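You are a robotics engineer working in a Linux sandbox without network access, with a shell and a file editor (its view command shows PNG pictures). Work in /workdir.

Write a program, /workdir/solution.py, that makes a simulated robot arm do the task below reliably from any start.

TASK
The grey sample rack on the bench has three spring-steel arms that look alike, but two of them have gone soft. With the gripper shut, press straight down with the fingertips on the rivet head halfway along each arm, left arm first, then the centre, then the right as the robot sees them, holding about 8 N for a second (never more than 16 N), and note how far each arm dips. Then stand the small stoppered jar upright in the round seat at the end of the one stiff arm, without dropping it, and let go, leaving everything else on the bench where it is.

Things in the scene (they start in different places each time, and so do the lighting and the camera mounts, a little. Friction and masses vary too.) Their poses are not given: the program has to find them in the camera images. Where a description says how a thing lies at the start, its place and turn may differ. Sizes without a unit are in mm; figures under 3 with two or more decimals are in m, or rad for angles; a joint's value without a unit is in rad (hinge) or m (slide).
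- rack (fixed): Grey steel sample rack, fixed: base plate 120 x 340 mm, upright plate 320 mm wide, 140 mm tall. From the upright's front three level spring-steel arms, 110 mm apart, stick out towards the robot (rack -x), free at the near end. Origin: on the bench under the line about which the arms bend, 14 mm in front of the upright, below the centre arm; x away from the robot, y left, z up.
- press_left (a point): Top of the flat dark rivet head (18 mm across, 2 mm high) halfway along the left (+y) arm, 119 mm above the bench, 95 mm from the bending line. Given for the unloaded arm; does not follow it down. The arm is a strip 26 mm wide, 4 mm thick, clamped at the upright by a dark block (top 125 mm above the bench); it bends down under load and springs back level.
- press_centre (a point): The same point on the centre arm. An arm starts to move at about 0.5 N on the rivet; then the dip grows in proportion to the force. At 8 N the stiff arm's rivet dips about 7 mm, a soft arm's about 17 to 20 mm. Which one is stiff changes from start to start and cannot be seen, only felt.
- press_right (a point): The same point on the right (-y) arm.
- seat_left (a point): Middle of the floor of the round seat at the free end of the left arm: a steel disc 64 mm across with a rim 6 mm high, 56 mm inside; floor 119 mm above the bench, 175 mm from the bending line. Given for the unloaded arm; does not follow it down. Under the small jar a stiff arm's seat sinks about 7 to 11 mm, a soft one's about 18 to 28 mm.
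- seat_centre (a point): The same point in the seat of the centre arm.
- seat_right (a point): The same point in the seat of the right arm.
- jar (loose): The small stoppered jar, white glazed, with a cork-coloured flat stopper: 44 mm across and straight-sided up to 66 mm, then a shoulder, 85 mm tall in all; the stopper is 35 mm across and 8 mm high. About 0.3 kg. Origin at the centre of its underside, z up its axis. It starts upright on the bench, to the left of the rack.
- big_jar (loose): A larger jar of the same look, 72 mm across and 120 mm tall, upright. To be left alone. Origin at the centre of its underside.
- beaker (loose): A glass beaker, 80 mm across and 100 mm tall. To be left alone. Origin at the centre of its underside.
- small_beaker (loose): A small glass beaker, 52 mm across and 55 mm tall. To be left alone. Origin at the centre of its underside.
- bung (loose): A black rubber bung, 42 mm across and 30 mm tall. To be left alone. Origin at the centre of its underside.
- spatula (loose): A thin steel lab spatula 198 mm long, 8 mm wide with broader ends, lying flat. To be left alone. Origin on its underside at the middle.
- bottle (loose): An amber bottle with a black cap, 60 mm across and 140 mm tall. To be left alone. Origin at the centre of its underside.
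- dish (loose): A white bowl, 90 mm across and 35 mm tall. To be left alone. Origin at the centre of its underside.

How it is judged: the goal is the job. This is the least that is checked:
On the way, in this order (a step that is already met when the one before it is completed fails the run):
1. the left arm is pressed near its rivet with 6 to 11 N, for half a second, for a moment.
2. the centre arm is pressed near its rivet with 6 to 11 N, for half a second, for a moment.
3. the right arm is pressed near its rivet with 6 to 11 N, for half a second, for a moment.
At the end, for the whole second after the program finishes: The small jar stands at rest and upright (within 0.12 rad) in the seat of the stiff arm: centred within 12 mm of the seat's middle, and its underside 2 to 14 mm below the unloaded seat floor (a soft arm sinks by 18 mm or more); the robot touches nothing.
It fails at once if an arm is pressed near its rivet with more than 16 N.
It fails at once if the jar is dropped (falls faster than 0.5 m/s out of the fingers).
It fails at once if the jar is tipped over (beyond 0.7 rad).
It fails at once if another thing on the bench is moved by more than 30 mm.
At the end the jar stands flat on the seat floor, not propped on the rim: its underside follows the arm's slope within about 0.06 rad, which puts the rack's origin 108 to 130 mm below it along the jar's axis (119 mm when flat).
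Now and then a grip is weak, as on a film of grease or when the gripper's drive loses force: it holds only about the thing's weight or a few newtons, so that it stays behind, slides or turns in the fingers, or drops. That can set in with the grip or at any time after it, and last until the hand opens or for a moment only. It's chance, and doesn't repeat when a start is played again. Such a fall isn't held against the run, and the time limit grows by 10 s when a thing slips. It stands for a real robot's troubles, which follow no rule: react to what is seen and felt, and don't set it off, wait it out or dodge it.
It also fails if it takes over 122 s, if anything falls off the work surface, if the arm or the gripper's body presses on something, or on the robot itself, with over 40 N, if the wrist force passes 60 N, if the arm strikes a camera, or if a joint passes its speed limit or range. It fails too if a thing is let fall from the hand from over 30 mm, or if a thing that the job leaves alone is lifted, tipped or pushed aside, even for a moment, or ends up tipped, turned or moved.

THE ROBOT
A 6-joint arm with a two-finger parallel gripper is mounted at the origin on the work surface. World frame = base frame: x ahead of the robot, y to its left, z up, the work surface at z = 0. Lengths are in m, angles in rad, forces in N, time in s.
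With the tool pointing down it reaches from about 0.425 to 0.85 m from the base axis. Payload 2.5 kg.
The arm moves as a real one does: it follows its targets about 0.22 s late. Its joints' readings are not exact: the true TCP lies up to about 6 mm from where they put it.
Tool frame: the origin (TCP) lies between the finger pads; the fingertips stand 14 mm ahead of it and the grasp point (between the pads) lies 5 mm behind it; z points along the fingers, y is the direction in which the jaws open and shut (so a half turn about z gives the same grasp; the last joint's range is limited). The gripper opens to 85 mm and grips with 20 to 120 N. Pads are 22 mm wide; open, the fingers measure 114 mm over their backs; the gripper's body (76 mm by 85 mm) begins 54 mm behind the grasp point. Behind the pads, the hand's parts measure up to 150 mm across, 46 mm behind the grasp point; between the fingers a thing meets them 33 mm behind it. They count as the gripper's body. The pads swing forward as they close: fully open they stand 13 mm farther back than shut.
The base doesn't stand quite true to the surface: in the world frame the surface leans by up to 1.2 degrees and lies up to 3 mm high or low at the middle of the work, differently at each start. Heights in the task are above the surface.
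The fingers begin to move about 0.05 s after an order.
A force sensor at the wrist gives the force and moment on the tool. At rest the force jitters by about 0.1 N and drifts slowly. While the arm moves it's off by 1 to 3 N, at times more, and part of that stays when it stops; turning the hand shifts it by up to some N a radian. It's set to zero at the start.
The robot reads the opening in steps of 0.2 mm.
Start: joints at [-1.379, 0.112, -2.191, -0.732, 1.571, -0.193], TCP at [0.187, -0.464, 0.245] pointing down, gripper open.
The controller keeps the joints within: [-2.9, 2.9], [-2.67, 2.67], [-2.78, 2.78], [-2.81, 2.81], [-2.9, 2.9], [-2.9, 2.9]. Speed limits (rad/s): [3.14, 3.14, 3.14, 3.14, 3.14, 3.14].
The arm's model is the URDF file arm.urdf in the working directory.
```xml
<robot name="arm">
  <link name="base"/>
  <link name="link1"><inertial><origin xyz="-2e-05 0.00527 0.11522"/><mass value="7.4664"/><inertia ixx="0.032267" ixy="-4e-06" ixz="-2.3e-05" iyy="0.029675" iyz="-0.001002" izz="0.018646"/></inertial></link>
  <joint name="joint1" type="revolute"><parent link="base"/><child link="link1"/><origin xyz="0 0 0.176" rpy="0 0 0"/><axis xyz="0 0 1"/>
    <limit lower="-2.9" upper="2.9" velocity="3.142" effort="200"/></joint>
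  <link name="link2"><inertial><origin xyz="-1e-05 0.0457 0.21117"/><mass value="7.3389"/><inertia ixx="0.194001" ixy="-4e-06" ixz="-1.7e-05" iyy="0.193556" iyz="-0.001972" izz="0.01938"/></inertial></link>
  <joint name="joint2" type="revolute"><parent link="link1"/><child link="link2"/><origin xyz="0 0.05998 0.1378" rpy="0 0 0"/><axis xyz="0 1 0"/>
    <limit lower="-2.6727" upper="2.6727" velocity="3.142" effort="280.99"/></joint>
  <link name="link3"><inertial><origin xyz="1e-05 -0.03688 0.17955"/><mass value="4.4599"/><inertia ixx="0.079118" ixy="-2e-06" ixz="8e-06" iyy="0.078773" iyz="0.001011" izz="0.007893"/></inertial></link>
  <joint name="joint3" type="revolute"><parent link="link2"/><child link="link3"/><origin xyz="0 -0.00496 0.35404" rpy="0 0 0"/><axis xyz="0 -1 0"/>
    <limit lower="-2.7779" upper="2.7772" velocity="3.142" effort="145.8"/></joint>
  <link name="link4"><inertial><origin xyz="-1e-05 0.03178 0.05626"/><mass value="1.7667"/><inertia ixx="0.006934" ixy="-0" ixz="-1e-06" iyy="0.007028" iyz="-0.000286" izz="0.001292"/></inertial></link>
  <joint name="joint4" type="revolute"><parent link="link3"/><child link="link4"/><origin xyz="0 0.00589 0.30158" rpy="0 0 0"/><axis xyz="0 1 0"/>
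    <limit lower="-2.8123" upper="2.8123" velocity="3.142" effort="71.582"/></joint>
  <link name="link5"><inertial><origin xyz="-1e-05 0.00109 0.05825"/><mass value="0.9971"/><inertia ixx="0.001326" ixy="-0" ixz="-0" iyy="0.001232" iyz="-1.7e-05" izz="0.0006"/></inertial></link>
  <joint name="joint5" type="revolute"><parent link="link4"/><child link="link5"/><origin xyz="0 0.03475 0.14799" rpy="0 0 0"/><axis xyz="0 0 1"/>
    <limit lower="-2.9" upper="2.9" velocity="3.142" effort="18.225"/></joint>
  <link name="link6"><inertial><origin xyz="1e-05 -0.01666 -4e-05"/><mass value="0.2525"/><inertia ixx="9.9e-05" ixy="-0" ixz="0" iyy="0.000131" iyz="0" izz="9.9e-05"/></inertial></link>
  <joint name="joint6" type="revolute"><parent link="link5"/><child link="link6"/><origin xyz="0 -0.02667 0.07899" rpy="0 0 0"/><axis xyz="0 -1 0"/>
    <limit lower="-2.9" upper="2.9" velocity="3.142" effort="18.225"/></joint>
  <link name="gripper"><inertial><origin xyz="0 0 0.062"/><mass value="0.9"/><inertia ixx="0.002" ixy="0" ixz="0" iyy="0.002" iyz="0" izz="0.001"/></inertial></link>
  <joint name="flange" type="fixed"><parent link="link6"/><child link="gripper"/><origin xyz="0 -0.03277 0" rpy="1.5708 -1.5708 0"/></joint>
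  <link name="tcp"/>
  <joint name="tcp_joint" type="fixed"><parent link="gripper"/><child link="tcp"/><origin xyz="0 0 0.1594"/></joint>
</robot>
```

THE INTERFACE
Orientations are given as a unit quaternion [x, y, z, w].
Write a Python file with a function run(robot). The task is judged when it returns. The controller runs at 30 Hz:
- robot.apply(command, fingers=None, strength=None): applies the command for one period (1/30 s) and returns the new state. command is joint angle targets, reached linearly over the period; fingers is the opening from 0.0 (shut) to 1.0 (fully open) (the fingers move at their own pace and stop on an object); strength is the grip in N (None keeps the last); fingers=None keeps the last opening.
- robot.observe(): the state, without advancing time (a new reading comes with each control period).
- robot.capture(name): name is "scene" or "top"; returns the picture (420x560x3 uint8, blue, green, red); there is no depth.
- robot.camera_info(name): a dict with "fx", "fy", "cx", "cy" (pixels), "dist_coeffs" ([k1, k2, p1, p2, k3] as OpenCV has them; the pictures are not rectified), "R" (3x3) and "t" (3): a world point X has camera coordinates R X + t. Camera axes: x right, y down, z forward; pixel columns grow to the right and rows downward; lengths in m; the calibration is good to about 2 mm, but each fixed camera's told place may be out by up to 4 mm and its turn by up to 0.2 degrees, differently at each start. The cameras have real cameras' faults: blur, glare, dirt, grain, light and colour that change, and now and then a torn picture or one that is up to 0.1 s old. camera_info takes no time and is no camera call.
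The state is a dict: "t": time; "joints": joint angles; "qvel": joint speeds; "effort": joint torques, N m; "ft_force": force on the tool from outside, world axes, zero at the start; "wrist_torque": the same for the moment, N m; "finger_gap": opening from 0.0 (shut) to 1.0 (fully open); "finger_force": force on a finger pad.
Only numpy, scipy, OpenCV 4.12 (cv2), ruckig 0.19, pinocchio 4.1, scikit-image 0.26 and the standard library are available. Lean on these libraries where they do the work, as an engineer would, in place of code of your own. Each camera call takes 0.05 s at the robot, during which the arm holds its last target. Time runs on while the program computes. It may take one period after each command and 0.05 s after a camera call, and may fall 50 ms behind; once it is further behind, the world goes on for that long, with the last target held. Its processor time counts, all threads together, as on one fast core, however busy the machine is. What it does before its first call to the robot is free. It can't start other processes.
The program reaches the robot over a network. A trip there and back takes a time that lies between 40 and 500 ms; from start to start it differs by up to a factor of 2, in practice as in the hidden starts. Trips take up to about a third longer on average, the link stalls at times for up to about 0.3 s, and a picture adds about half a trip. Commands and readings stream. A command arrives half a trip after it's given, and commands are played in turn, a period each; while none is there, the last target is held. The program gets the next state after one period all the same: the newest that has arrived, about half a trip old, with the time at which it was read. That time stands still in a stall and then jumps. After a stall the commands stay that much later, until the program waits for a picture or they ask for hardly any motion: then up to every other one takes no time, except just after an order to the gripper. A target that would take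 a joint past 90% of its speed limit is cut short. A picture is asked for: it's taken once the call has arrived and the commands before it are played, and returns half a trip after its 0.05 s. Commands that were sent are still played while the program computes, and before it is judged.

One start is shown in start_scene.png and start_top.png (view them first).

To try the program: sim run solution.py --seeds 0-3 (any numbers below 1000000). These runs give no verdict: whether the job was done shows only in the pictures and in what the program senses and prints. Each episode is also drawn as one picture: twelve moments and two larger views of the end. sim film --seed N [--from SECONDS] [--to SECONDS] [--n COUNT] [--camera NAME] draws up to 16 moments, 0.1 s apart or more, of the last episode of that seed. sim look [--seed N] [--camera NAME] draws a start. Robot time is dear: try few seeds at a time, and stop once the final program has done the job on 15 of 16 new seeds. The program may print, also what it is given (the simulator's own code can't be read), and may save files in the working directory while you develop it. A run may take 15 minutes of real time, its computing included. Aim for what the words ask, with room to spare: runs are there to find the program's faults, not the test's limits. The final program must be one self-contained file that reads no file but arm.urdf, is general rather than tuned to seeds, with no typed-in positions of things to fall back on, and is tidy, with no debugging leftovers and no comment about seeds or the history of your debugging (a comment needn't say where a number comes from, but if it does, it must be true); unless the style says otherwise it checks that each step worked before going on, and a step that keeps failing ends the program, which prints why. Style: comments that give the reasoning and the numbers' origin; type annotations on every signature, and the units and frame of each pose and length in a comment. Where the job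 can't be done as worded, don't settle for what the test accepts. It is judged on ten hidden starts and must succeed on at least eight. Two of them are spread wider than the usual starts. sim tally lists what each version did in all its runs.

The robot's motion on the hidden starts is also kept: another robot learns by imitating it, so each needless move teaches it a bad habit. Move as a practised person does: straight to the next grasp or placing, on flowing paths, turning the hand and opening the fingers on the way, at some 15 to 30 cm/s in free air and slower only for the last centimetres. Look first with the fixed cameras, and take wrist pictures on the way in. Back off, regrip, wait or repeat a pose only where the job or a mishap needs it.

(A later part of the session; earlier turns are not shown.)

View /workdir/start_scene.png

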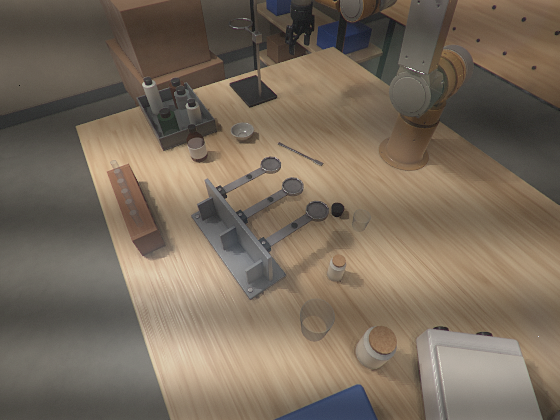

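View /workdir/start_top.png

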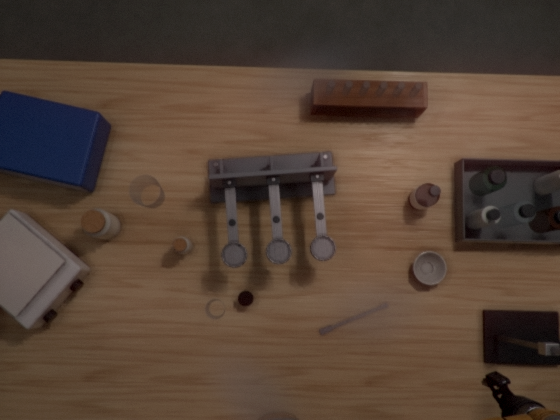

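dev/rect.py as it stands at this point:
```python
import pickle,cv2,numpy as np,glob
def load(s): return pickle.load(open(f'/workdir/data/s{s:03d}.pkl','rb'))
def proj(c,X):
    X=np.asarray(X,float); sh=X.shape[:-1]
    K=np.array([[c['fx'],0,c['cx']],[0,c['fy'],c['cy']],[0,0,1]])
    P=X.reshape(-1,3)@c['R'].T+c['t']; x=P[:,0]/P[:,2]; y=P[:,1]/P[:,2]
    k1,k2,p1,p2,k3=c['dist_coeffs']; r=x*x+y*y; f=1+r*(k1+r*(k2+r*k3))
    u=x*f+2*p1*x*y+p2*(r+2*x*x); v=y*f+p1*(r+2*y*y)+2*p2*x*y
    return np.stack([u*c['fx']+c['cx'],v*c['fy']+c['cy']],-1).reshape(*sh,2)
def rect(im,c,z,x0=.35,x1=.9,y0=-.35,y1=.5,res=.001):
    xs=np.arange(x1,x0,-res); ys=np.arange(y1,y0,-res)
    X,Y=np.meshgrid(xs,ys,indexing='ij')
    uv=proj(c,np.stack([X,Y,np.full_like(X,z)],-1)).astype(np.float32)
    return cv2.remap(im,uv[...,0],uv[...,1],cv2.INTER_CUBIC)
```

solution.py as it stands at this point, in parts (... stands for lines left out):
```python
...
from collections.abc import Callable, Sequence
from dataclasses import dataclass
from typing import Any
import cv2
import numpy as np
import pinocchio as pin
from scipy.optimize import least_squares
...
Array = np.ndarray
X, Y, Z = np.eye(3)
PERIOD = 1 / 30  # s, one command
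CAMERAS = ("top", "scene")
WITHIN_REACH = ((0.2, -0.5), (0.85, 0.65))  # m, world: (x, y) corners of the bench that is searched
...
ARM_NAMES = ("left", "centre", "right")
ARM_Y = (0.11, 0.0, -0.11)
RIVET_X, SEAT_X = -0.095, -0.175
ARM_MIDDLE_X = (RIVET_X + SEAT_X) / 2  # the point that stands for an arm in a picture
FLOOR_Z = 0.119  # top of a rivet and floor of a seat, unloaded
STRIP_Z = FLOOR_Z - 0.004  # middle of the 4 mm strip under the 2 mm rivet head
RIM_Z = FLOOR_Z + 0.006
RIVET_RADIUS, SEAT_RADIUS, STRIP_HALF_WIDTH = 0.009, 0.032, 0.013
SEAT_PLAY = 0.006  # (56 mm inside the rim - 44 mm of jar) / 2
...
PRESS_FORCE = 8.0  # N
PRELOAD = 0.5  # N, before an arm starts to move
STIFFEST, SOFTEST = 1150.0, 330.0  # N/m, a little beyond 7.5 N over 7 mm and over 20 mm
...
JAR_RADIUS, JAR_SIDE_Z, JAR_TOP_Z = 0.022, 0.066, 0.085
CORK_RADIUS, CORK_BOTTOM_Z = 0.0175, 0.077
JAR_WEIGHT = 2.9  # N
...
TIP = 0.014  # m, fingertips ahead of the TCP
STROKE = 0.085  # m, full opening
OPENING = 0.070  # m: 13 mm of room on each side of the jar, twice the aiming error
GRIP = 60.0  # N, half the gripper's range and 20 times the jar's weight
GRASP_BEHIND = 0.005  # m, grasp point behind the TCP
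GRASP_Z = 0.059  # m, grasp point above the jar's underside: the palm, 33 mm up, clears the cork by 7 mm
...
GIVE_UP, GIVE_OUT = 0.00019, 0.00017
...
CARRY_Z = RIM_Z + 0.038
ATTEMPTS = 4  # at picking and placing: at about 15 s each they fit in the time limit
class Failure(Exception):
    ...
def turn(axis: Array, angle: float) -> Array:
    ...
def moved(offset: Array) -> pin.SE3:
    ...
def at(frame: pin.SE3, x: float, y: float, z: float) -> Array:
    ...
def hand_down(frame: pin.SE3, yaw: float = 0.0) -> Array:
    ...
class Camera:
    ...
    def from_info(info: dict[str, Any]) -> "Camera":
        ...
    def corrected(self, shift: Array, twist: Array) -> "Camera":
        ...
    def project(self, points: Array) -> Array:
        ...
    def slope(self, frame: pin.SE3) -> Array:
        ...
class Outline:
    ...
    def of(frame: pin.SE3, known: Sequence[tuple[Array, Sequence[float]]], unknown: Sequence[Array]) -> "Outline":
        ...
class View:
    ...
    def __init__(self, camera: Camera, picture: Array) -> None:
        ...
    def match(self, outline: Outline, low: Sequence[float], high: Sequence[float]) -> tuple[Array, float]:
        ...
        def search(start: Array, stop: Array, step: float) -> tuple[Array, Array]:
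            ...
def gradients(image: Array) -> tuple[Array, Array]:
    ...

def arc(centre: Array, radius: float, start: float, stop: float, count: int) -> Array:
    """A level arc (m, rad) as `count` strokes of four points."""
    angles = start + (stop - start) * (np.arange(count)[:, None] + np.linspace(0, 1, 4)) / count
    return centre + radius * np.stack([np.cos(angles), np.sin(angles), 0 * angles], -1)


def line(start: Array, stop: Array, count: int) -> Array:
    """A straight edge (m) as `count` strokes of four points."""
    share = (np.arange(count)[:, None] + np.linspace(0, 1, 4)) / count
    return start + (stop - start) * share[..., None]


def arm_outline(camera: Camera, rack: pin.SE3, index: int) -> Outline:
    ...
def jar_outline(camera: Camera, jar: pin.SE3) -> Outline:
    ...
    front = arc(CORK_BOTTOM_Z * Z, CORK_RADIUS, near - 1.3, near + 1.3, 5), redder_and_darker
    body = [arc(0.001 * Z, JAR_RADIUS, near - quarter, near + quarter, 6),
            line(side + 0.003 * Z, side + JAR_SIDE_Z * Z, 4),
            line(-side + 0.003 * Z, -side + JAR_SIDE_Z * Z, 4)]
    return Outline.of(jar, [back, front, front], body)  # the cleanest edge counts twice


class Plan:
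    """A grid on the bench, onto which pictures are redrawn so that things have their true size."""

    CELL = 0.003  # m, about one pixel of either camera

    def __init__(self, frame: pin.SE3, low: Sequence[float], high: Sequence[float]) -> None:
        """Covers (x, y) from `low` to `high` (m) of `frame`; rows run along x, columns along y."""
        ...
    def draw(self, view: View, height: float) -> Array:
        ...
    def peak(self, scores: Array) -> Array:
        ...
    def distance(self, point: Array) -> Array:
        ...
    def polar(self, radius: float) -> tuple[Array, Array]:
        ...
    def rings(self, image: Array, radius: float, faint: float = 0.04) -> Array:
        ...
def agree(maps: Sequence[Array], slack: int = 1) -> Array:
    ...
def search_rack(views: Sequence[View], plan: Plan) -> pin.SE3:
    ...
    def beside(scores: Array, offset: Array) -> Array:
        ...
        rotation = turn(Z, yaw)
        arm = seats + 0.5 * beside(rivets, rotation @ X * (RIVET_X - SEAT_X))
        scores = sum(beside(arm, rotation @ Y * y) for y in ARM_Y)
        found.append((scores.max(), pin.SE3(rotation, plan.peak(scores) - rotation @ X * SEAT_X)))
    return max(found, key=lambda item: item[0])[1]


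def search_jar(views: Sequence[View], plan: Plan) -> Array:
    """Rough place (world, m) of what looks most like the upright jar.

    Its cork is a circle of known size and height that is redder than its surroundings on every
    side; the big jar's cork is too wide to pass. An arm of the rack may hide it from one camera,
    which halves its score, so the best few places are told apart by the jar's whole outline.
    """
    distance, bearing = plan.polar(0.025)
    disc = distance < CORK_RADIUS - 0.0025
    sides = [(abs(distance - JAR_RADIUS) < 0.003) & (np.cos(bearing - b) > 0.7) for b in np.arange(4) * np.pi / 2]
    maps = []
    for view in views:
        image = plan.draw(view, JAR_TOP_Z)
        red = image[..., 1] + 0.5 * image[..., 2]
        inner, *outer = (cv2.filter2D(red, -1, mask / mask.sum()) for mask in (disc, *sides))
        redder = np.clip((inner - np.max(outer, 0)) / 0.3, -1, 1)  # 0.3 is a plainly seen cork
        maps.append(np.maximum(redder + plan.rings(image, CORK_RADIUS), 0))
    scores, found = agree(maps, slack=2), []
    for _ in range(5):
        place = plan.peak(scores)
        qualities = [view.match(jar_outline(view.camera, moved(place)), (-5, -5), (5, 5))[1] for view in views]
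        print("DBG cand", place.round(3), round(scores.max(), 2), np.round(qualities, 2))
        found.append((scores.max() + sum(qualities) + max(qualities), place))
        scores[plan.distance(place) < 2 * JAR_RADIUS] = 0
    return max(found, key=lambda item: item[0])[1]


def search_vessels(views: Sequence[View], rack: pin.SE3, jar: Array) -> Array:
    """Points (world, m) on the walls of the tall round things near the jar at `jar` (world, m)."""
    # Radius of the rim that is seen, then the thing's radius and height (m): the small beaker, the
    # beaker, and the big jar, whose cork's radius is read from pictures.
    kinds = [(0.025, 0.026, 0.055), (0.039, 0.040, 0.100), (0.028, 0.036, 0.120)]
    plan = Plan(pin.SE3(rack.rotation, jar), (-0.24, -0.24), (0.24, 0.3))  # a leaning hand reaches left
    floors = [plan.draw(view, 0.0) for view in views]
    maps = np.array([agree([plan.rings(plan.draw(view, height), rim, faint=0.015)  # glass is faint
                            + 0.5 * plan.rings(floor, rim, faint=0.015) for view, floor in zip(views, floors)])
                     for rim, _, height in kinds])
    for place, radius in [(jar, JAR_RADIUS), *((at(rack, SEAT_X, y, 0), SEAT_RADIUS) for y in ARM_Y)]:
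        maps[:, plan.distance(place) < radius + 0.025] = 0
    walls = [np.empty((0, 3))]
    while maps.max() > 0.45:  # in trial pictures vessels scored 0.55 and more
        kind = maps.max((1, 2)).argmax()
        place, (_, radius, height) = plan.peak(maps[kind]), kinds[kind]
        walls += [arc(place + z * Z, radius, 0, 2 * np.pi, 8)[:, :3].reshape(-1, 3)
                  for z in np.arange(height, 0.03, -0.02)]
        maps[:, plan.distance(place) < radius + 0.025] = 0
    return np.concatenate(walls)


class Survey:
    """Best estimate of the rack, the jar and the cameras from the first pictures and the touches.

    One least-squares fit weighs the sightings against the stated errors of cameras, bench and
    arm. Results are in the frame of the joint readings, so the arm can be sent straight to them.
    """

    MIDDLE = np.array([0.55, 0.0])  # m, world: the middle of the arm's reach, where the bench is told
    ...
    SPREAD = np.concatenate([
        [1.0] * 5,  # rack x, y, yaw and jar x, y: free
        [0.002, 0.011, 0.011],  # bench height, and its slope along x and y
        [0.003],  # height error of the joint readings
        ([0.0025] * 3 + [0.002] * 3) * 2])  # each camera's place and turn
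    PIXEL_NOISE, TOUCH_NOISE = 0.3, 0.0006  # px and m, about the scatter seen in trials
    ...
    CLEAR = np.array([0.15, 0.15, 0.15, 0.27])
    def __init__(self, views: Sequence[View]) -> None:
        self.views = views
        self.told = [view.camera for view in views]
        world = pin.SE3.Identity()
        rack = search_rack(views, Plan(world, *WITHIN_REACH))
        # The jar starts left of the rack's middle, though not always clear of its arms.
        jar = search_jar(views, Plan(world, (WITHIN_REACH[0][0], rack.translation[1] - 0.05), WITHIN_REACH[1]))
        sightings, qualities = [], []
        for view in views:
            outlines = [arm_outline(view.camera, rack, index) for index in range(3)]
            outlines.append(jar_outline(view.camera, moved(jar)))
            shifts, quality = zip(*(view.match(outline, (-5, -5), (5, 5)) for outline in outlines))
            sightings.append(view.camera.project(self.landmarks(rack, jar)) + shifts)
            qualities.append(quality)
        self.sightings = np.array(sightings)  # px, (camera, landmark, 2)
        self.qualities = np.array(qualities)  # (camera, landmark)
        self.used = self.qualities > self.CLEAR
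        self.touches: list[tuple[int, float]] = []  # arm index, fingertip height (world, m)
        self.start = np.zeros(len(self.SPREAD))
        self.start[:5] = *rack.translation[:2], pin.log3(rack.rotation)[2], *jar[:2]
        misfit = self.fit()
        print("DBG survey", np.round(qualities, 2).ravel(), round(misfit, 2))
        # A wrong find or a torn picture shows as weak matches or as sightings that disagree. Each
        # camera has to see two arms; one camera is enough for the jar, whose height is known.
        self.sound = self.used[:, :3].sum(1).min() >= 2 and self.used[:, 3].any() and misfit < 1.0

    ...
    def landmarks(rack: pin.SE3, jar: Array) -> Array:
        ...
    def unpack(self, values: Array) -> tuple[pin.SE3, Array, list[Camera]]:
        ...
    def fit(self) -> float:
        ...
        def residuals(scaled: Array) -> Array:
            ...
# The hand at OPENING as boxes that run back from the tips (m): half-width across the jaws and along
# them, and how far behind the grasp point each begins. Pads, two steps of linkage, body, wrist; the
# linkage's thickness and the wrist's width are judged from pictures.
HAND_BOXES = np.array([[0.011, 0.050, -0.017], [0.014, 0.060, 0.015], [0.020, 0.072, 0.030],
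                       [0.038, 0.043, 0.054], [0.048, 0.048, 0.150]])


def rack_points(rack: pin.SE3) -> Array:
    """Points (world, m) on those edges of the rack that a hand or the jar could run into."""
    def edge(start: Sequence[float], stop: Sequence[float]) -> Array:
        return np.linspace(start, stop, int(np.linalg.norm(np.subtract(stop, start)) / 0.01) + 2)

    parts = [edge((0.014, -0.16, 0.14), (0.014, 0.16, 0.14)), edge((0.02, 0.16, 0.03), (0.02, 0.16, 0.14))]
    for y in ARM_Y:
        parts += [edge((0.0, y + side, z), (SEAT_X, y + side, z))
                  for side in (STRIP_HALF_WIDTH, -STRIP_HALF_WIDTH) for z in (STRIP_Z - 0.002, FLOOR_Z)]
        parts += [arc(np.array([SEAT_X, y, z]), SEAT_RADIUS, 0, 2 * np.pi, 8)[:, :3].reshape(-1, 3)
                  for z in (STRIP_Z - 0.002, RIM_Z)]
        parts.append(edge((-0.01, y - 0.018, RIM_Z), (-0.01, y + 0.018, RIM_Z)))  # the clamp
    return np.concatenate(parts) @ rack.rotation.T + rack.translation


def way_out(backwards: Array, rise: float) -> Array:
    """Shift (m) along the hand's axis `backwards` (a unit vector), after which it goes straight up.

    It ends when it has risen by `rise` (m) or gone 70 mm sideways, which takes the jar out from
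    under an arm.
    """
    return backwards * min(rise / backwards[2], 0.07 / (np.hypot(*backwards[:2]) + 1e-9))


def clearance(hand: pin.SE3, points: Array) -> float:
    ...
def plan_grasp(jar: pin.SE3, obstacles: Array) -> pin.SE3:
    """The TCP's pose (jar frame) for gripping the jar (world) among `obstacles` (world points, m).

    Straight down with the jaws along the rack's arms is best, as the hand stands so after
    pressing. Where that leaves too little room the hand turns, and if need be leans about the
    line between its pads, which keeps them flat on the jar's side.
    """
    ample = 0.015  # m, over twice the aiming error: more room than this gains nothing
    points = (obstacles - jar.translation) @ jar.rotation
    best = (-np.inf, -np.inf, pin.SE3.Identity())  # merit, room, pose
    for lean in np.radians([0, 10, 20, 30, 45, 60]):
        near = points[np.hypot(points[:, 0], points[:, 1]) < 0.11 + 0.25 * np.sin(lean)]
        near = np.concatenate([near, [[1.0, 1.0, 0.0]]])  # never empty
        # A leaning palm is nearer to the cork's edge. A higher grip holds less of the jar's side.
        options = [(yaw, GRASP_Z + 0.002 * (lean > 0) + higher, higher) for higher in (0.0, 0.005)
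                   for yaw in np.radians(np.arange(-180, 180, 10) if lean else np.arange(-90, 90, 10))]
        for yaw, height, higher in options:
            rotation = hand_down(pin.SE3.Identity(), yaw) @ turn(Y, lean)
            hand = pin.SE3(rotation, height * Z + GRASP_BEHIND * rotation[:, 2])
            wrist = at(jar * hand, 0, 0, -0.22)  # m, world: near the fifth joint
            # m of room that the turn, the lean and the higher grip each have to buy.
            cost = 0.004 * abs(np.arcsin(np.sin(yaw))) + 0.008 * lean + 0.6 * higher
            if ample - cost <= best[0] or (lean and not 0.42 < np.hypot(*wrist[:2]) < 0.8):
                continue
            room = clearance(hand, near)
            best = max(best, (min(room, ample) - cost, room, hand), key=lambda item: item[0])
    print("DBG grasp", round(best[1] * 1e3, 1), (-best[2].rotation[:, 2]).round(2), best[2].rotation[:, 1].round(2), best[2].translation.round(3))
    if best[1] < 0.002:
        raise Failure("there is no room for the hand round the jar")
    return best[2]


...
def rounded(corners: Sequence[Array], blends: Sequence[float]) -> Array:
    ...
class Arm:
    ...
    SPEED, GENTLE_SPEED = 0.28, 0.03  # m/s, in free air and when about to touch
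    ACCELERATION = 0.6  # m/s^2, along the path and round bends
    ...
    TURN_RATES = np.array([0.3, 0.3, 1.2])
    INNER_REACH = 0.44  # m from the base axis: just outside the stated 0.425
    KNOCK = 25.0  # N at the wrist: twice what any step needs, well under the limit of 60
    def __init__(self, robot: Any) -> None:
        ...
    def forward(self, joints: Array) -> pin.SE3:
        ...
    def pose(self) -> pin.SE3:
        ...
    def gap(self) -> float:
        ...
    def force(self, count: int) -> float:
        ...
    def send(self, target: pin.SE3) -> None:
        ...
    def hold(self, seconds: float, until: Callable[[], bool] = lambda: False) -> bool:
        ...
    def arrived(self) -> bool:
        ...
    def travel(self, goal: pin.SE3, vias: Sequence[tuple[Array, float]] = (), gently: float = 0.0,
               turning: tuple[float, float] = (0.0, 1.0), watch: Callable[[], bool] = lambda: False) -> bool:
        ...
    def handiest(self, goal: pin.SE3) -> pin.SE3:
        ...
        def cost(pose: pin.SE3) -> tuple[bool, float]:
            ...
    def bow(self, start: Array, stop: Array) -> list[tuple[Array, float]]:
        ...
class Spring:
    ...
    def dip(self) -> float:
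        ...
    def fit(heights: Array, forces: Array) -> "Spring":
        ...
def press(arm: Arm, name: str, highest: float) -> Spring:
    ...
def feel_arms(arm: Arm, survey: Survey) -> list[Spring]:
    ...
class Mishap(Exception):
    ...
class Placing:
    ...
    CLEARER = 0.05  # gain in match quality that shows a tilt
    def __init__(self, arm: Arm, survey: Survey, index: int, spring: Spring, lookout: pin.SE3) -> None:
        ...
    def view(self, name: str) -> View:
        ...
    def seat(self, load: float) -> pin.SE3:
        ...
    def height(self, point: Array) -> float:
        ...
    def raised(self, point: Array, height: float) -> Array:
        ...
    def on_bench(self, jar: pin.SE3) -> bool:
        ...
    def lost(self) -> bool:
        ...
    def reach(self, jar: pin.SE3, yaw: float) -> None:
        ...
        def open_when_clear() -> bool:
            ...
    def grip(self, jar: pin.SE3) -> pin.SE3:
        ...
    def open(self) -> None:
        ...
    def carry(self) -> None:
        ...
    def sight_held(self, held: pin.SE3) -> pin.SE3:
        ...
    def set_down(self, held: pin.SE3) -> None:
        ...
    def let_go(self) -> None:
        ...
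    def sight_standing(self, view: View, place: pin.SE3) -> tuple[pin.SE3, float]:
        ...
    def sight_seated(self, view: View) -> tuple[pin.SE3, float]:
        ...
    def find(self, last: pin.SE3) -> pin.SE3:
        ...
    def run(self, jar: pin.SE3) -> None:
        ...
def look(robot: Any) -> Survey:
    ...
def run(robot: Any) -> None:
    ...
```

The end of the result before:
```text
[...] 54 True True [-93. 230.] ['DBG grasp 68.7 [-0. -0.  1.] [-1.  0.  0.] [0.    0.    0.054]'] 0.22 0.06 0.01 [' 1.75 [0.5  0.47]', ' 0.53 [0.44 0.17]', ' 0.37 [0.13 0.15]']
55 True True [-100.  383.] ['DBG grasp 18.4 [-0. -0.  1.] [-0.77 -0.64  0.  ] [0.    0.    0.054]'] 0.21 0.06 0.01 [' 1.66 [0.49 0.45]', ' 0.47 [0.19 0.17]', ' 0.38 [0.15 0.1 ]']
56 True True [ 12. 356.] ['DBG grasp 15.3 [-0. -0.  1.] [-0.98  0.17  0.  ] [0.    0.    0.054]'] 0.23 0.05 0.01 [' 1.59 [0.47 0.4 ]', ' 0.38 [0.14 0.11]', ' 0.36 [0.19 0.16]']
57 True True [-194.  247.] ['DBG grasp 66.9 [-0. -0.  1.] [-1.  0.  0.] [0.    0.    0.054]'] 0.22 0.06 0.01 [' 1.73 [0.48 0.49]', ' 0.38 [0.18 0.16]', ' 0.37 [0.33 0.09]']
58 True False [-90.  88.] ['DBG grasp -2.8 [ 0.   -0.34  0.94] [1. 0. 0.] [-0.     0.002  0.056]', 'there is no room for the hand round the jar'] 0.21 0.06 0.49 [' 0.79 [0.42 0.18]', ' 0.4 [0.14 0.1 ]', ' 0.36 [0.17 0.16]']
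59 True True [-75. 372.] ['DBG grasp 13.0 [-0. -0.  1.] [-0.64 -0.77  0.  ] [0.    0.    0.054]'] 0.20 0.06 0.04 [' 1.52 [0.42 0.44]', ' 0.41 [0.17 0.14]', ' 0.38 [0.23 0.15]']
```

```bash
cd /workdir; cat > dev/t10.py <<'E'
import sys,time,io,contextlib; sys.path[:0]=['/workdir/dev','/workdir']
from solution import *; from rect import load
np.set_printoptions(suppress=True,linewidth=200)
kinds = [(0.025, 0.026, 0.055), (0.039, 0.040, 0.100), (0.028, 0.036, 0.120)]; T=[]
for s in range(60):
    d=load(s)
    with contextlib.redirect_stdout(io.StringIO()): S=Survey([View(Camera.from_info(d['info'][n]),d[n][0]) for n in('top','scene')])
    views,rack,jar=S.views,S.rack,S.jar
    plan = Plan(pin.SE3(rack.rotation, jar), (-0.24, -0.24), (0.24, 0.3))
    M=np.array([[agree([plan.rings(plan.draw(v,h),rim,.015)]) for v in views] for rim,_,h in kinds]); Fl=np.array([[agree([plan.rings(plan.draw(v,0),r-.001,.015)]) for v in views] for _,r,h in kinds])
    maps=M.min(1)+.5*Fl.mean(1)
    for m,(_,r,_) in zip(maps,kinds):
        m[m<cv2.dilate(m,None,iterations=3)]=0; m[plan.distance(jar)<r+JAR_RADIUS]=0
        for y in ARM_Y: m[plan.distance(at(rack,SEAT_X,y,0))<.02]=0
    o=f'{s}'; im=cv2.resize(d['top'][0],None,fx=1.3,fy=1.3)
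    while maps.max()>.33:
        k=maps.max((1,2)).argmax(); p=plan.peak(maps[k]); sc=maps.max()
        if np.linalg.norm(p-jar)<.14: o+=f' | k{k} d{np.linalg.norm(p-jar)*1e3:.0f} {sc:.2f} {M[k].reshape(2,-1)[:,maps[k].argmax()].round(2)}'
        cv2.polylines(im,[(S.cameras[0].project(arc(p+kinds[k][2]*Z,kinds[k][1]+.004,0,6.28,8).reshape(-1,3))*1.3).round().astype(np.int32)],True,(0,255,0) if sc>.45 else (0,0,255))
        for m,(_,r,_) in zip(maps,kinds): m[plan.distance(p)<r+kinds[k][1]-.005]=0
    print(o); u=S.cameras[0].project(S.jar+.08*Z)*1.3; T.append(cv2.getRectSubPix(im,(190,190),(float(u[0]),float(u[1]))))
cv2.imwrite('pics/a.png',np.vstack([np.hstack(T[i:i+10]) for i in range(0,len(T),10)]))
E
python dev/t10.py | grep '|'
```

View /workdir/pics/a.png

```text
1 | k2 d128 0.35 [0.3  0.28]
3 | k0 d117 0.73 [0.55 0.53]
6 | k2 d129 0.73 [0.56 0.69]
7 | k1 d132 0.83 [0.67 0.77] | k0 d128 0.36 [0.24 0.24]
9 | k0 d81 0.57 [0.53 0.46] | k0 d49 0.39 [0.33 0.19]
10 | k0 d107 0.66 [0.64 0.48] | k0 d51 0.34 [0.39 0.18]
12 | k1 d109 0.92 [0.74 0.77]
14 | k0 d134 0.45 [0.56 0.31] | k0 d49 0.42 [0.36 0.24] | k0 d98 0.36 [0.32 0.24]
15 | k2 d104 0.35 [0.28 0.25]
16 | k2 d129 0.46 [0.45 0.29] | k2 d92 0.37 [0.41 0.13] | k0 d63 0.36 [0.22 0.22]
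17 | k0 d115 0.66 [0.69 0.44]
19 | k0 d102 0.35 [0.23 0.19]
21 | k2 d116 1.01 [0.85 0.88] | k0 d64 0.36 [0.19 0.16]
23 | k1 d108 0.47 [0.39 0.23] | k0 d108 0.46 [0.38 0.73] | k1 d102 0.46 [0.41 0.38] | k2 d132 0.45 [0.38 0.39] | k2 d96 0.43 [0.41 0.39] | k0 d66 0.36 [0.22 0.2 ]
24 | k0 d96 0.74 [0.65 0.5 ]
27 | k0 d63 0.36 [0.23 0.2 ]
28 | k0 d136 0.55 [0.5  0.42] | k0 d121 0.44 [0.3  0.28] | k0 d89 0.40 [0.27 0.28]
29 | k2 d99 0.99 [0.84 0.83] | k0 d53 0.42 [0.32 0.32]
32 | k0 d51 0.40 [0.48 0.3 ] | k2 d138 0.36 [0.29 0.29]
34 | k0 d115 0.50 [0.6  0.34] | k2 d124 0.38 [0.4  0.17] | k0 d82 0.35 [0.26 0.13]
35 | k0 d125 0.88 [0.7  0.63]
36 | k0 d90 0.78 [0.7  0.55] | k0 d52 0.37 [0.38 0.18] | k0 d67 0.34 [0.25 0.17]
37 | k0 d51 0.39 [0.51 0.16]
38 | k0 d108 0.75 [0.59 0.55] | k0 d85 0.35 [0.29 0.18]
39 | k0 d132 0.43 [0.27 0.29] | k1 d97 0.36 [0.33 0.24]
40 | k0 d116 0.54 [0.33 0.33]
41 | k2 d120 0.49 [0.4  0.39] | k2 d59 0.38 [0.31 0.31] | k0 d102 0.36 [0.29 0.32]
44 | k2 d103 0.94 [0.84 0.79] | k1 d117 0.65 [0.52 0.64] | k0 d50 0.53 [0.34 0.37]
45 | k1 d135 0.57 [0.69 0.43] | k2 d137 0.35 [0.28 0.26]
47 | k2 d135 0.94 [0.77 0.85] | k1 d121 0.74 [0.6  0.78] | k0 d51 0.40 [0.24 0.25] | k0 d128 0.36 [0.25 0.22] | k1 d105 0.33 [0.27 0.27]
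48 | k2 d137 0.87 [0.82 0.73] | k1 d108 0.66 [0.72 0.54] | k0 d106 0.34 [0.24 0.24]
49 | k0 d137 0.36 [0.21 0.21]
51 | k1 d105 0.69 [0.56 0.64] | k0 d62 0.37 [0.18 0.2 ]
52 | k0 d121 0.68 [0.62 0.47] | k0 d55 0.34 [0.21 0.21]
54 | k0 d122 0.44 [0.28 0.29] | k1 d76 0.34 [0.27 0.26]
55 | k2 d102 0.99 [0.88 0.86] | k1 d109 0.82 [0.71 0.7 ] | k0 d89 0.43 [0.28 0.25]
56 | k1 d118 0.78 [0.62 0.68]
57 | k0 d68 0.38 [0.39 0.22] | k2 d125 0.33 [0.25 0.25]
58 | k0 d62 0.51 [0.43 0.34] | k0 d98 0.33 [0.19 0.18]
59 | k2 d98 1.02 [0.88 0.87] | k1 d94 0.86 [0.69 0.73] | k0 d126 0.38 [0.25 0.24] | k0 d121 0.35 [0.22 0.27]
```

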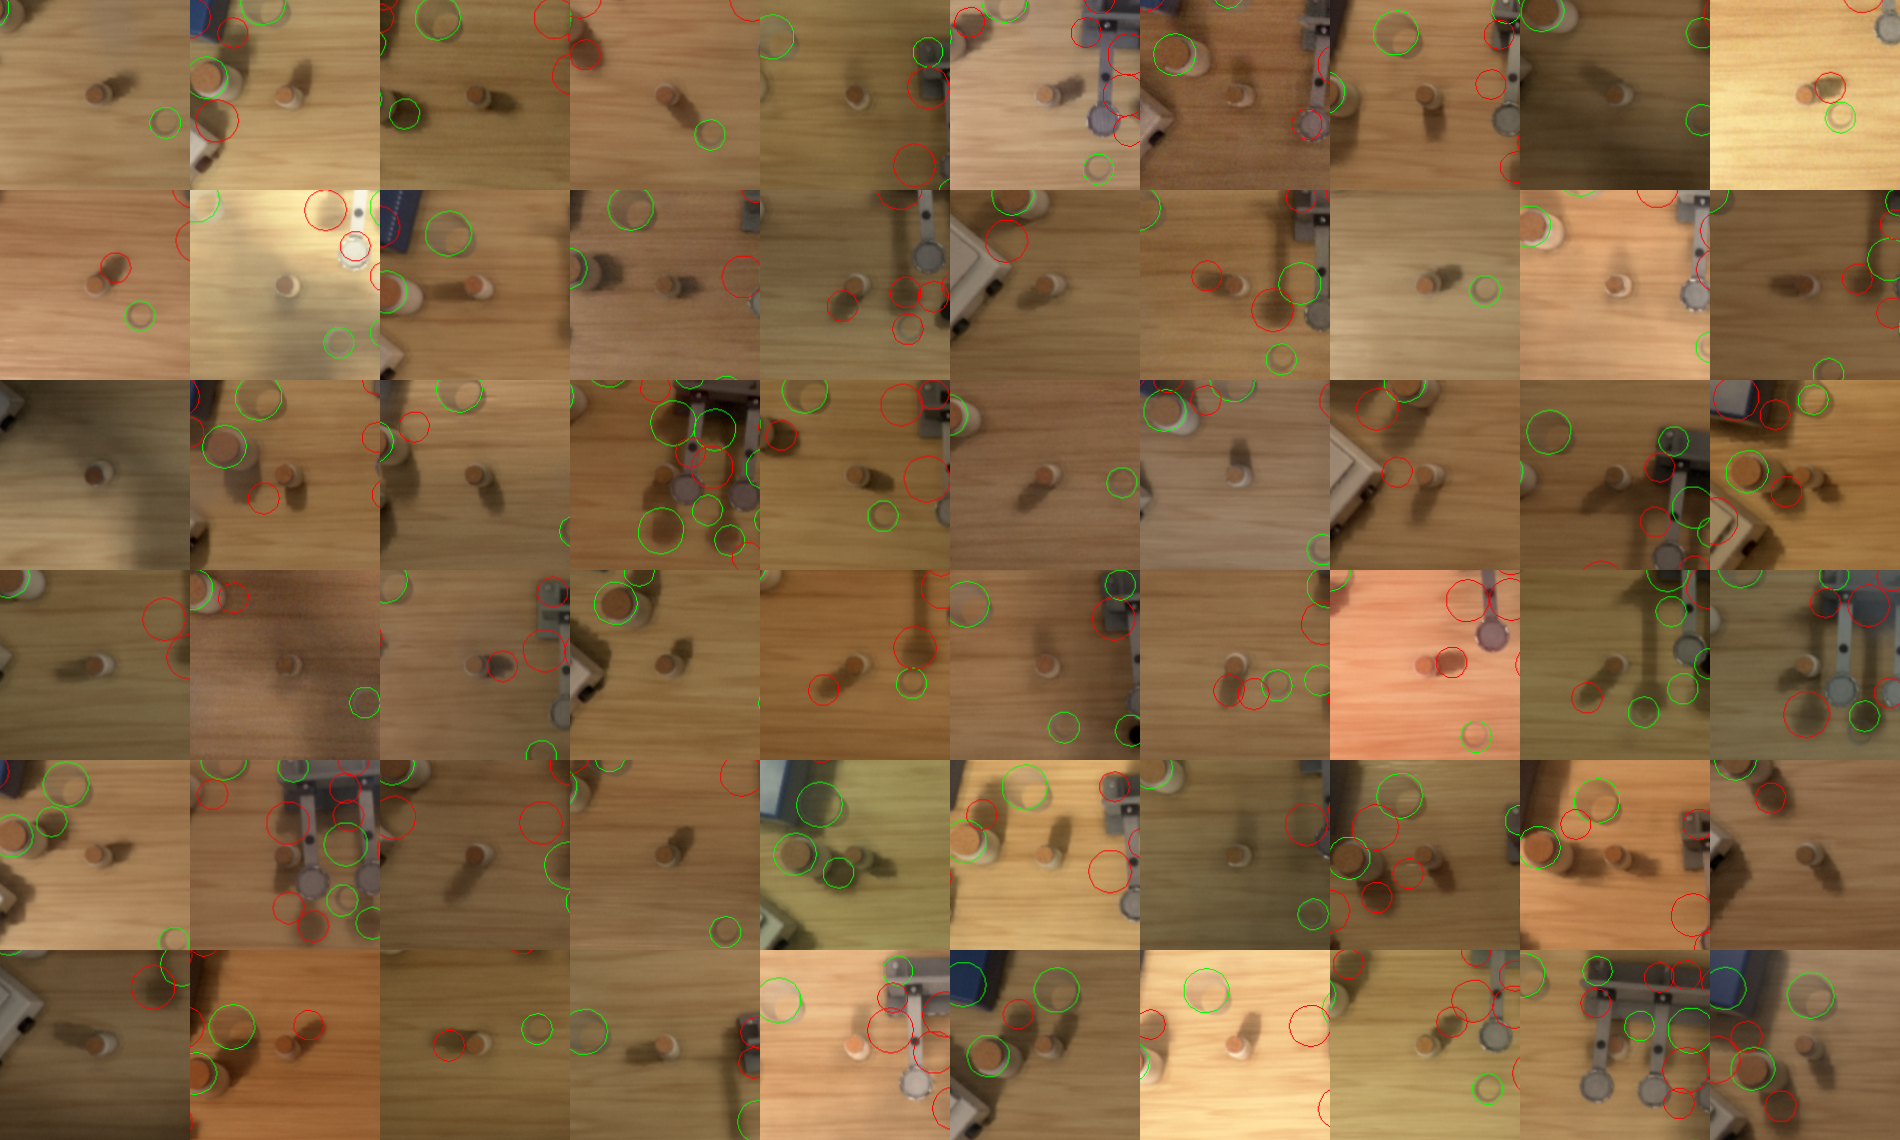

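```bash
cd /workdir; python - <<'E'
s=open('solution.py').read()
def rep(a,b):
    global s
    assert s.count(a)==1,a
    s=s.replace(a,b)
a=s.index("    floors = [plan.draw"); b=s.index("class Survey:")
s=s[:a]+'''    # Both cameras must see the rim in the same place, which rules out shadows. Glass is faint.
    maps = np.array([np.min([agree([plan.rings(plan.draw(view, height), rim, faint=0.015)]) for view in views], 0)
                     for rim, _, height in kinds])
    for place in (jar, *(at(rack, SEAT_X, y, 0) for y in ARM_Y)):
        maps[:, plan.distance(place) < 0.045] = 0
    walls = [np.empty((0, 3))]
    while maps.max() > 0.4:  # in trial pictures most vessels scored more, and other things less
        kind = maps.max((1, 2)).argmax()
        place, (_, radius, height) = plan.peak(maps[kind]), kinds[kind]
        walls += [circle(place + z * Z, radius) for z in np.arange(height, 0.03, -0.02)]
        maps[kind] = 0  # there is one of each
        maps[:, plan.distance(place) < radius + 0.025] = 0
    return np.concatenate(walls)


'''+s[b:]
rep('''        parts += [arc(np.array([SEAT_X, y, z]), SEAT_RADIUS, 0, 2 * np.pi, 8)[:, :3].reshape(-1, 3)
                  for z in (STRIP_Z - 0.002, RIM_Z)]
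''','''        parts += [circle(np.array([SEAT_X, y, z]), SEAT_RADIUS) for z in (STRIP_Z - 0.002, RIM_Z)]
''')
rep('''def line(start''','''def circle(centre: Array, radius: float) -> Array:
    """24 points (m) round a level circle."""
    return arc(centre, radius, 0, 2 * np.pi, 24)[:, 0]


def line(start''')
# move rack_points up, add open_views
a=s.index("def rack_points"); b=s.index("def way_out"); rp=s[a:b]; s=s[:a]+s[b:]
rep("class Plan:",rp+'''def in_plain_view(camera: Camera, rack: pin.SE3, jar: Array) -> bool:
    """Whether no part of the rack comes between `camera` and the cork of a jar at `jar` (world, m)."""
    cork = jar + JAR_TOP_Z * Z
    sight = (camera.pose.translation - cork) / np.linalg.norm(camera.pose.translation - cork)
    return bool(np.linalg.norm(np.cross(rack_points(rack) - cork, sight), axis=1).min() > CORK_RADIUS)


class Plan:''')
rep("def search_jar(views: Sequence[View], plan: Plan) -> Array:","def search_jar(views: Sequence[View], plan: Plan, rack: pin.SE3) -> Array:")
rep('''        qualities = [view.match(jar_outline(view.camera, moved(place)), (-5, -5), (5, 5))[1] for view in views]
''','''        qualities = [view.match(jar_outline(view.camera, moved(place)), (-5, -5), (5, 5))[1]
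                     for view in views if in_plain_view(view.camera, rack, place)]
''')
rep("scores.max() + sum(qualities) + max(qualities)","scores.max() + 2 * min(qualities, default=0.0)")
rep("rack.translation[1] - 0.05), WITHIN_REACH[1]))","rack.translation[1] - 0.05), WITHIN_REACH[1]), rack)")
rep('''        self.used = self.qualities > self.CLEAR
''','''        self.used = self.qualities > self.CLEAR
        in_view = np.array([in_plain_view(view.camera, rack, jar) for view in views])
''')
rep('''        # A wrong find or a torn picture shows as weak matches or as sightings that disagree. Each
        # camera has to see two arms; one camera is enough for the jar, whose height is known.
        self.sound = self.used[:, :3].sum(1).min() >= 2 and self.used[:, 3].any() and misfit < 1.0
''','''        # A wrong find or a torn picture shows as weak matches or as sightings that disagree. The
        # jar's height is known, so one camera will do for it if the rack is in the other's way.
        jar_seen = self.used[:, 3].any() and (self.qualities[in_view, 3] > 0.2).all()
        self.sound = jar_seen and self.used[:, :3].sum(1).min() >= 2 and misfit < 1.0
''')
rep("np.radians([0, 10, 20, 30, 45, 60])","np.radians([0, 10, 20, 30, 45, 60, 75])")
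open('solution.py','w').write(s)
E
python dev/t3.py | grep -v "1352.6" | cut -c1-150; cat > dev/t11.py <<'E'
import sys,io,contextlib; sys.path[:0]=['/workdir/dev','/workdir']
from solution import *
rack=moved(np.array([.63,.07,0])); P=rack_points(rack)
for y in range(200,40,-15):
    o=f'{y:4d}'
    for x in range(-230,-60,25):
        f=io.StringIO()
        with contextlib.redirect_stdout(f):
            try: h=plan_grasp(moved(at(rack,x/1e3,y/1e3,0)),P); b=-h.rotation[:,2]; o+=f' | {float(f.getvalue().split()[2]):5.1f} {np.degrees(np.arccos(b[2])):2.0f}@{np.degrees(np.arctan2(b[1],b[0])):4.0f}'
            except Failure: o+=' |      none    '
    print(o)
E
python dev/t11.py
```

```text
1 True True [-23. 491.] ['DBG grasp 61.4 [-0. -0.  1.] [-1.  0.  0.] [0.    0.    0.054]'] 0.23 0.03 0.01 [' 1.68 [0.51 0.46]', ' 0.97 [0.41 0.17]', '
3 True True [-263.  324.] ['DBG grasp 52.7 [-0. -0.  1.] [-1.  0.  0.] [0.    0.    0.054]'] 0.22 0.03 0.01 [' 1.56 [0.49 0.43]', ' 1.01 [0.29 0.1 ]',
5 True True [-131.  228.] ['DBG grasp 47.9 [-0. -0.  1.] [-1.  0.  0.] [0.    0.    0.054]'] 0.20 0.03 0.01 [' 1.59 [0.48 0.46]', ' 0.48 [0.18 0.11]',
6 True True [-132.  276.] ['DBG grasp 42.0 [-0. -0.  1.] [-1.  0.  0.] [0.    0.    0.054]'] 0.20 0.03 0.01 [' 1.37 [0.48 0.39]', ' 0.61 [0.15 0.12]',
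7 True True [-139.  281.] ['DBG grasp 22.7 [-0. -0.  1.] [-1.  0.  0.] [0.    0.    0.054]'] 0.20 0.04 0.01 [' 1.42 [0.5 0.5]', ' 0.58 [0.24 0.12]', '
9 True True [-287.  287.] ['DBG grasp 29.0 [-0. -0.  1.] [-1.  0.  0.] [0.    0.    0.054]'] 0.23 0.03 0.01 [' 1.77 [0.46 0.47]', ' 0.4 [0.17 0.13]', 
10 True True [-197.  357.] ['DBG grasp 47.9 [-0. -0.  1.] [-1.  0.  0.] [0.    0.    0.054]'] 0.22 0.03 0.01 [' 1.63 [0.48 0.46]', ' 0.41 [0.25 0.14]'
12 True True [-79. 407.] ['DBG grasp 19.0 [-0. -0.  1.] [-0.87  0.5   0.  ] [0.    0.    0.054]'] 0.23 0.03 0.01 [' 1.74 [0.48 0.49]', ' 0.96 [0.62 0.
16 True False [-195.   52.] ['DBG grasp -7.0 [-0. -0.  1.] [-1.  0.  0.] [0.    0.    0.059]', 'there is no room for the hand round the jar'] 0.22 0.0
17 True True [-300.  372.] ['DBG grasp 66.1 [-0. -0.  1.] [-1.  0.  0.] [0.    0.    0.054]'] 0.22 0.03 0.01 [' 1.73 [0.51 0.48]', ' 0.53 [0.09 0.11]'
21 True True [-208.  317.] ['DBG grasp 33.8 [-0. -0.  1.] [-1.  0.  0.] [0.    0.    0.054]'] 0.21 0.04 0.01 [' 1.67 [0.46 0.43]', ' 0.68 [0.25 0.07]'
23 True True [-152.  162.] ['DBG grasp 14.1 [0.09 0.49 0.87] [-0.98  0.17  0.  ] [-0.    -0.002  0.057]'] 0.21 0.04 0.09 [' 1.63 [0.38 0.46]', ' 0.86 
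24 True True [-102.  295.] ['DBG grasp 22.5 [-0. -0.  1.] [-1.  0.  0.] [0.    0.    0.054]'] 0.23 0.03 0.01 [' 1.56 [0.58 0.46]', ' 0.62 [0.29 0.17]'
28 True True [-25. 241.] ['DBG grasp 42.8 [-0. -0.  1.] [-1.  0.  0.] [0.    0.    0.054]'] 0.19 0.03 0.01 [' 1.18 [0.48 0.47]', ' 0.5 [0.18]', ' 0.36
29 True True [-72. 481.] ['DBG grasp 22.6 [-0. -0.  1.] [-1.  0.  0.] [0.    0.    0.054]'] 0.21 0.03 0.01 [' 1.41 [0.46 0.41]', ' 0.72 [0.27 0.14]', 
33 True True [-213.  399.] ['DBG grasp 47.6 [-0. -0.  1.] [-1.  0.  0.] [0.    0.    0.054]'] 0.23 0.04 0.01 [' 1.73 [0.55 0.43]', ' 0.54 [0.23 0.13]'
35 True True [-86. 290.] ['DBG grasp 39.7 [-0. -0.  1.] [-1.  0.  0.] [0.    0.    0.054]'] 0.24 0.04 0.01 [' 1.56 [0.56 0.45]', ' 0.49 [0.21 0.19]', 
36 True True [-209.  328.] ['DBG grasp 42.1 [-0. -0.  1.] [-1.  0.  0.] [0.    0.    0.054]'] 0.23 0.03 0.01 [' 1.71 [0.53 0.48]', ' 0.42 [0.15 0.16]'
37 True True [-222.  244.] ['DBG grasp 64.7 [-0. -0.  1.] [-1.  0.  0.] [0.    0.    0.054]'] 0.22 0.03 0.01 [' 1.59 [0.44 0.47]', ' 0.96 [0.41 0.15]'
38 True True [-200.  255.] ['DBG grasp 32.6 [-0. -0.  1.] [-1.  0.  0.] [0.    0.    0.054]'] 0.22 0.03 0.01 [' 1.71 [0.53 0.45]', ' 0.68 [0.38 0.1 ]'
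39 True True [-127.  190.] ['DBG grasp 17.0 [-0. -0.  1.] [-0.98  0.17  0.  ] [0.    0.    0.054]'] 0.21 0.04 0.01 [' 1.71 [0.52 0.45]', ' 0.38 [0.13 
40 True True [-168.  468.] ['DBG grasp 35.1 [-0. -0.  1.] [-1.  0.  0.] [0.    0.    0.054]'] 0.22 0.04 0.01 [' 1.64 [0.47 0.48]', ' 0.86 [0.48 0.13]'
41 True True [-117.  165.] ['DBG grasp 14.7 [0.06 0.34 0.94] [-0.98  0.17  0.  ] [-0.    -0.002  0.056]'] 0.22 0.04 0.05 [' 1.65 [0.48 0.51]', ' 0.75 
44 True True [-56. 502.] ['DBG grasp 23.7 [-0. -0.  1.] [-0.94  0.34  0.  ] [0.    0.    0.054]'] 0.22 0.03 0.01 [' 1.09 [0.43 0.41]', ' 0.78 [0.14 0.
45 True True [-65. 284.] ['DBG grasp 20.6 [-0. -0.  1.] [-1.  0.  0.] [0.    0.    0.054]'] 0.20 0.03 0.01 [' 1.4 [0.45 0.44]', ' 0.62 []', ' 0.4 [0.2
47 True True [-13. 324.] ['DBG grasp 22.2 [-0. -0.  1.] [-0.94  0.34  0.  ] [0.    0.    0.054]'] 0.20 0.03 0.01 [' 1.59 [0.48 0.48]', ' 1.0 [0.48]', 
48 True True [  8. 296.] ['DBG grasp 17.8 [-0. -0.  1.] [-0.77  0.64  0.  ] [0.    0.    0.054]'] 0.19 0.03 0.01 [' 1.65 [0.47 0.41]', ' 0.59 [0.22 0.
51 True True [-52. 416.] ['DBG grasp 24.6 [-0. -0.  1.] [-1.  0.  0.] [0.    0.    0.054]'] 0.24 0.04 0.01 [' 1.73 [0.53 0.45]', ' 1.04 [0.46 0.14]', 
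52 True True [-371.  304.] ['DBG grasp 73.4 [-0. -0.  1.] [-1.  0.  0.] [0.    0.    0.054]'] 0.23 0.03 0.01 [' 1.71 [0.4  0.43]', ' 0.51 [0.32 0.2 ]'
54 True True [-93. 230.] ['DBG grasp 68.7 [-0. -0.  1.] [-1.  0.  0.] [0.    0.    0.054]'] 0.22 0.03 0.01 [' 1.75 [0.5  0.47]', ' 0.53 [0.44 0.17]', 
55 True True [-100.  383.] ['DBG grasp 19.6 [-0. -0.  1.] [-0.77 -0.64  0.  ] [0.    0.    0.054]'] 0.21 0.04 0.02 [' 1.66 [0.49 0.45]', ' 0.47 [0.19 
56 True True [ 12. 356.] ['DBG grasp 22.7 [-0. -0.  1.] [-0.94  0.34  0.  ] [0.    0.    0.054]'] 0.24 0.04 0.01 [' 1.59 [0.47 0.4 ]', ' 0.38 [0.14 0.
57 True True [-194.  247.] ['DBG grasp 66.9 [-0. -0.  1.] [-1.  0.  0.] [0.    0.    0.054]'] 0.23 0.03 0.01 [' 1.73 [0.48 0.49]', ' 0.38 [0.18 0.16]'
58 True False [-90.  88.] ['DBG grasp -2.8 [ 0.   -0.34  0.94] [1. 0. 0.] [-0.     0.002  0.056]', 'there is no room for the hand round the jar'] 0.21
59 True True [-75. 372.] ['DBG grasp 13.0 [-0. -0.  1.] [-0.64 -0.77  0.  ] [0.    0.    0.054]'] 0.21 0.03 0.04 [' 1.52 [0.42 0.44]', ' 0.41 [0.17 0.
 200 |  21.4  0@-180 |  20.0  0@-180 |  20.0  0@-180 |  20.0  0@-180 |  20.1  0@-180 |  26.7  0@-180 |  29.7  0@-180
 185 |  19.4  0@-180 |  15.5 10@  90 |  15.5 10@  90 |  15.5 10@  90 |  15.6 10@  90 |  14.4  0@-180 |  22.6  0@-180
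 170 |  15.8 10@ 110 |  15.2 20@ 100 |  18.0 30@  90 |  20.4 30@  90 |  17.8 20@  80 |  18.6 20@  90 |  19.0 10@  90
 155 |  17.2 20@ 120 |  16.3 45@  90 |  14.7 45@  90 |  16.3 45@  90 |  14.5 30@  80 |  15.9 30@  90 |  15.7 20@  90
 140 |  15.7 30@ 120 |  14.5 60@  90 |  18.6 75@  90 |  14.0 60@  90 |  16.3 45@  80 |  15.4 45@  90 |  16.3 45@  90
 125 |  16.3 45@ 120 |  15.5 75@  90 |  15.5 75@  90 |  15.5 75@  90 |  14.5 60@  80 |  14.5 60@  90 |  14.5 60@  90
 110 |  14.8 45@ 130 |  15.5 75@ 100 |  12.2 75@ 110 |  12.4 75@  80 |  15.5 75@  80 |  15.5 75@  90 |  15.5 75@  90
  95 |  17.6 75@ 110 |  15.5 75@ 130 |      none     |      none     |   3.9 75@  80 |   6.6 75@  90 |  12.4 75@  90
  80 |  16.6 75@ 120 |   6.9 75@ 130 |      none     |      none     |      none     |      none     |   4.7 20@ -90
  65 |   9.5 75@ 120 |      none     |      none     |      none     |      none     |      none     |   3.1 10@ -90
  50 |   7.2 75@ 120 |      none     |      none     |      none     |      none     |      none     |      none
```

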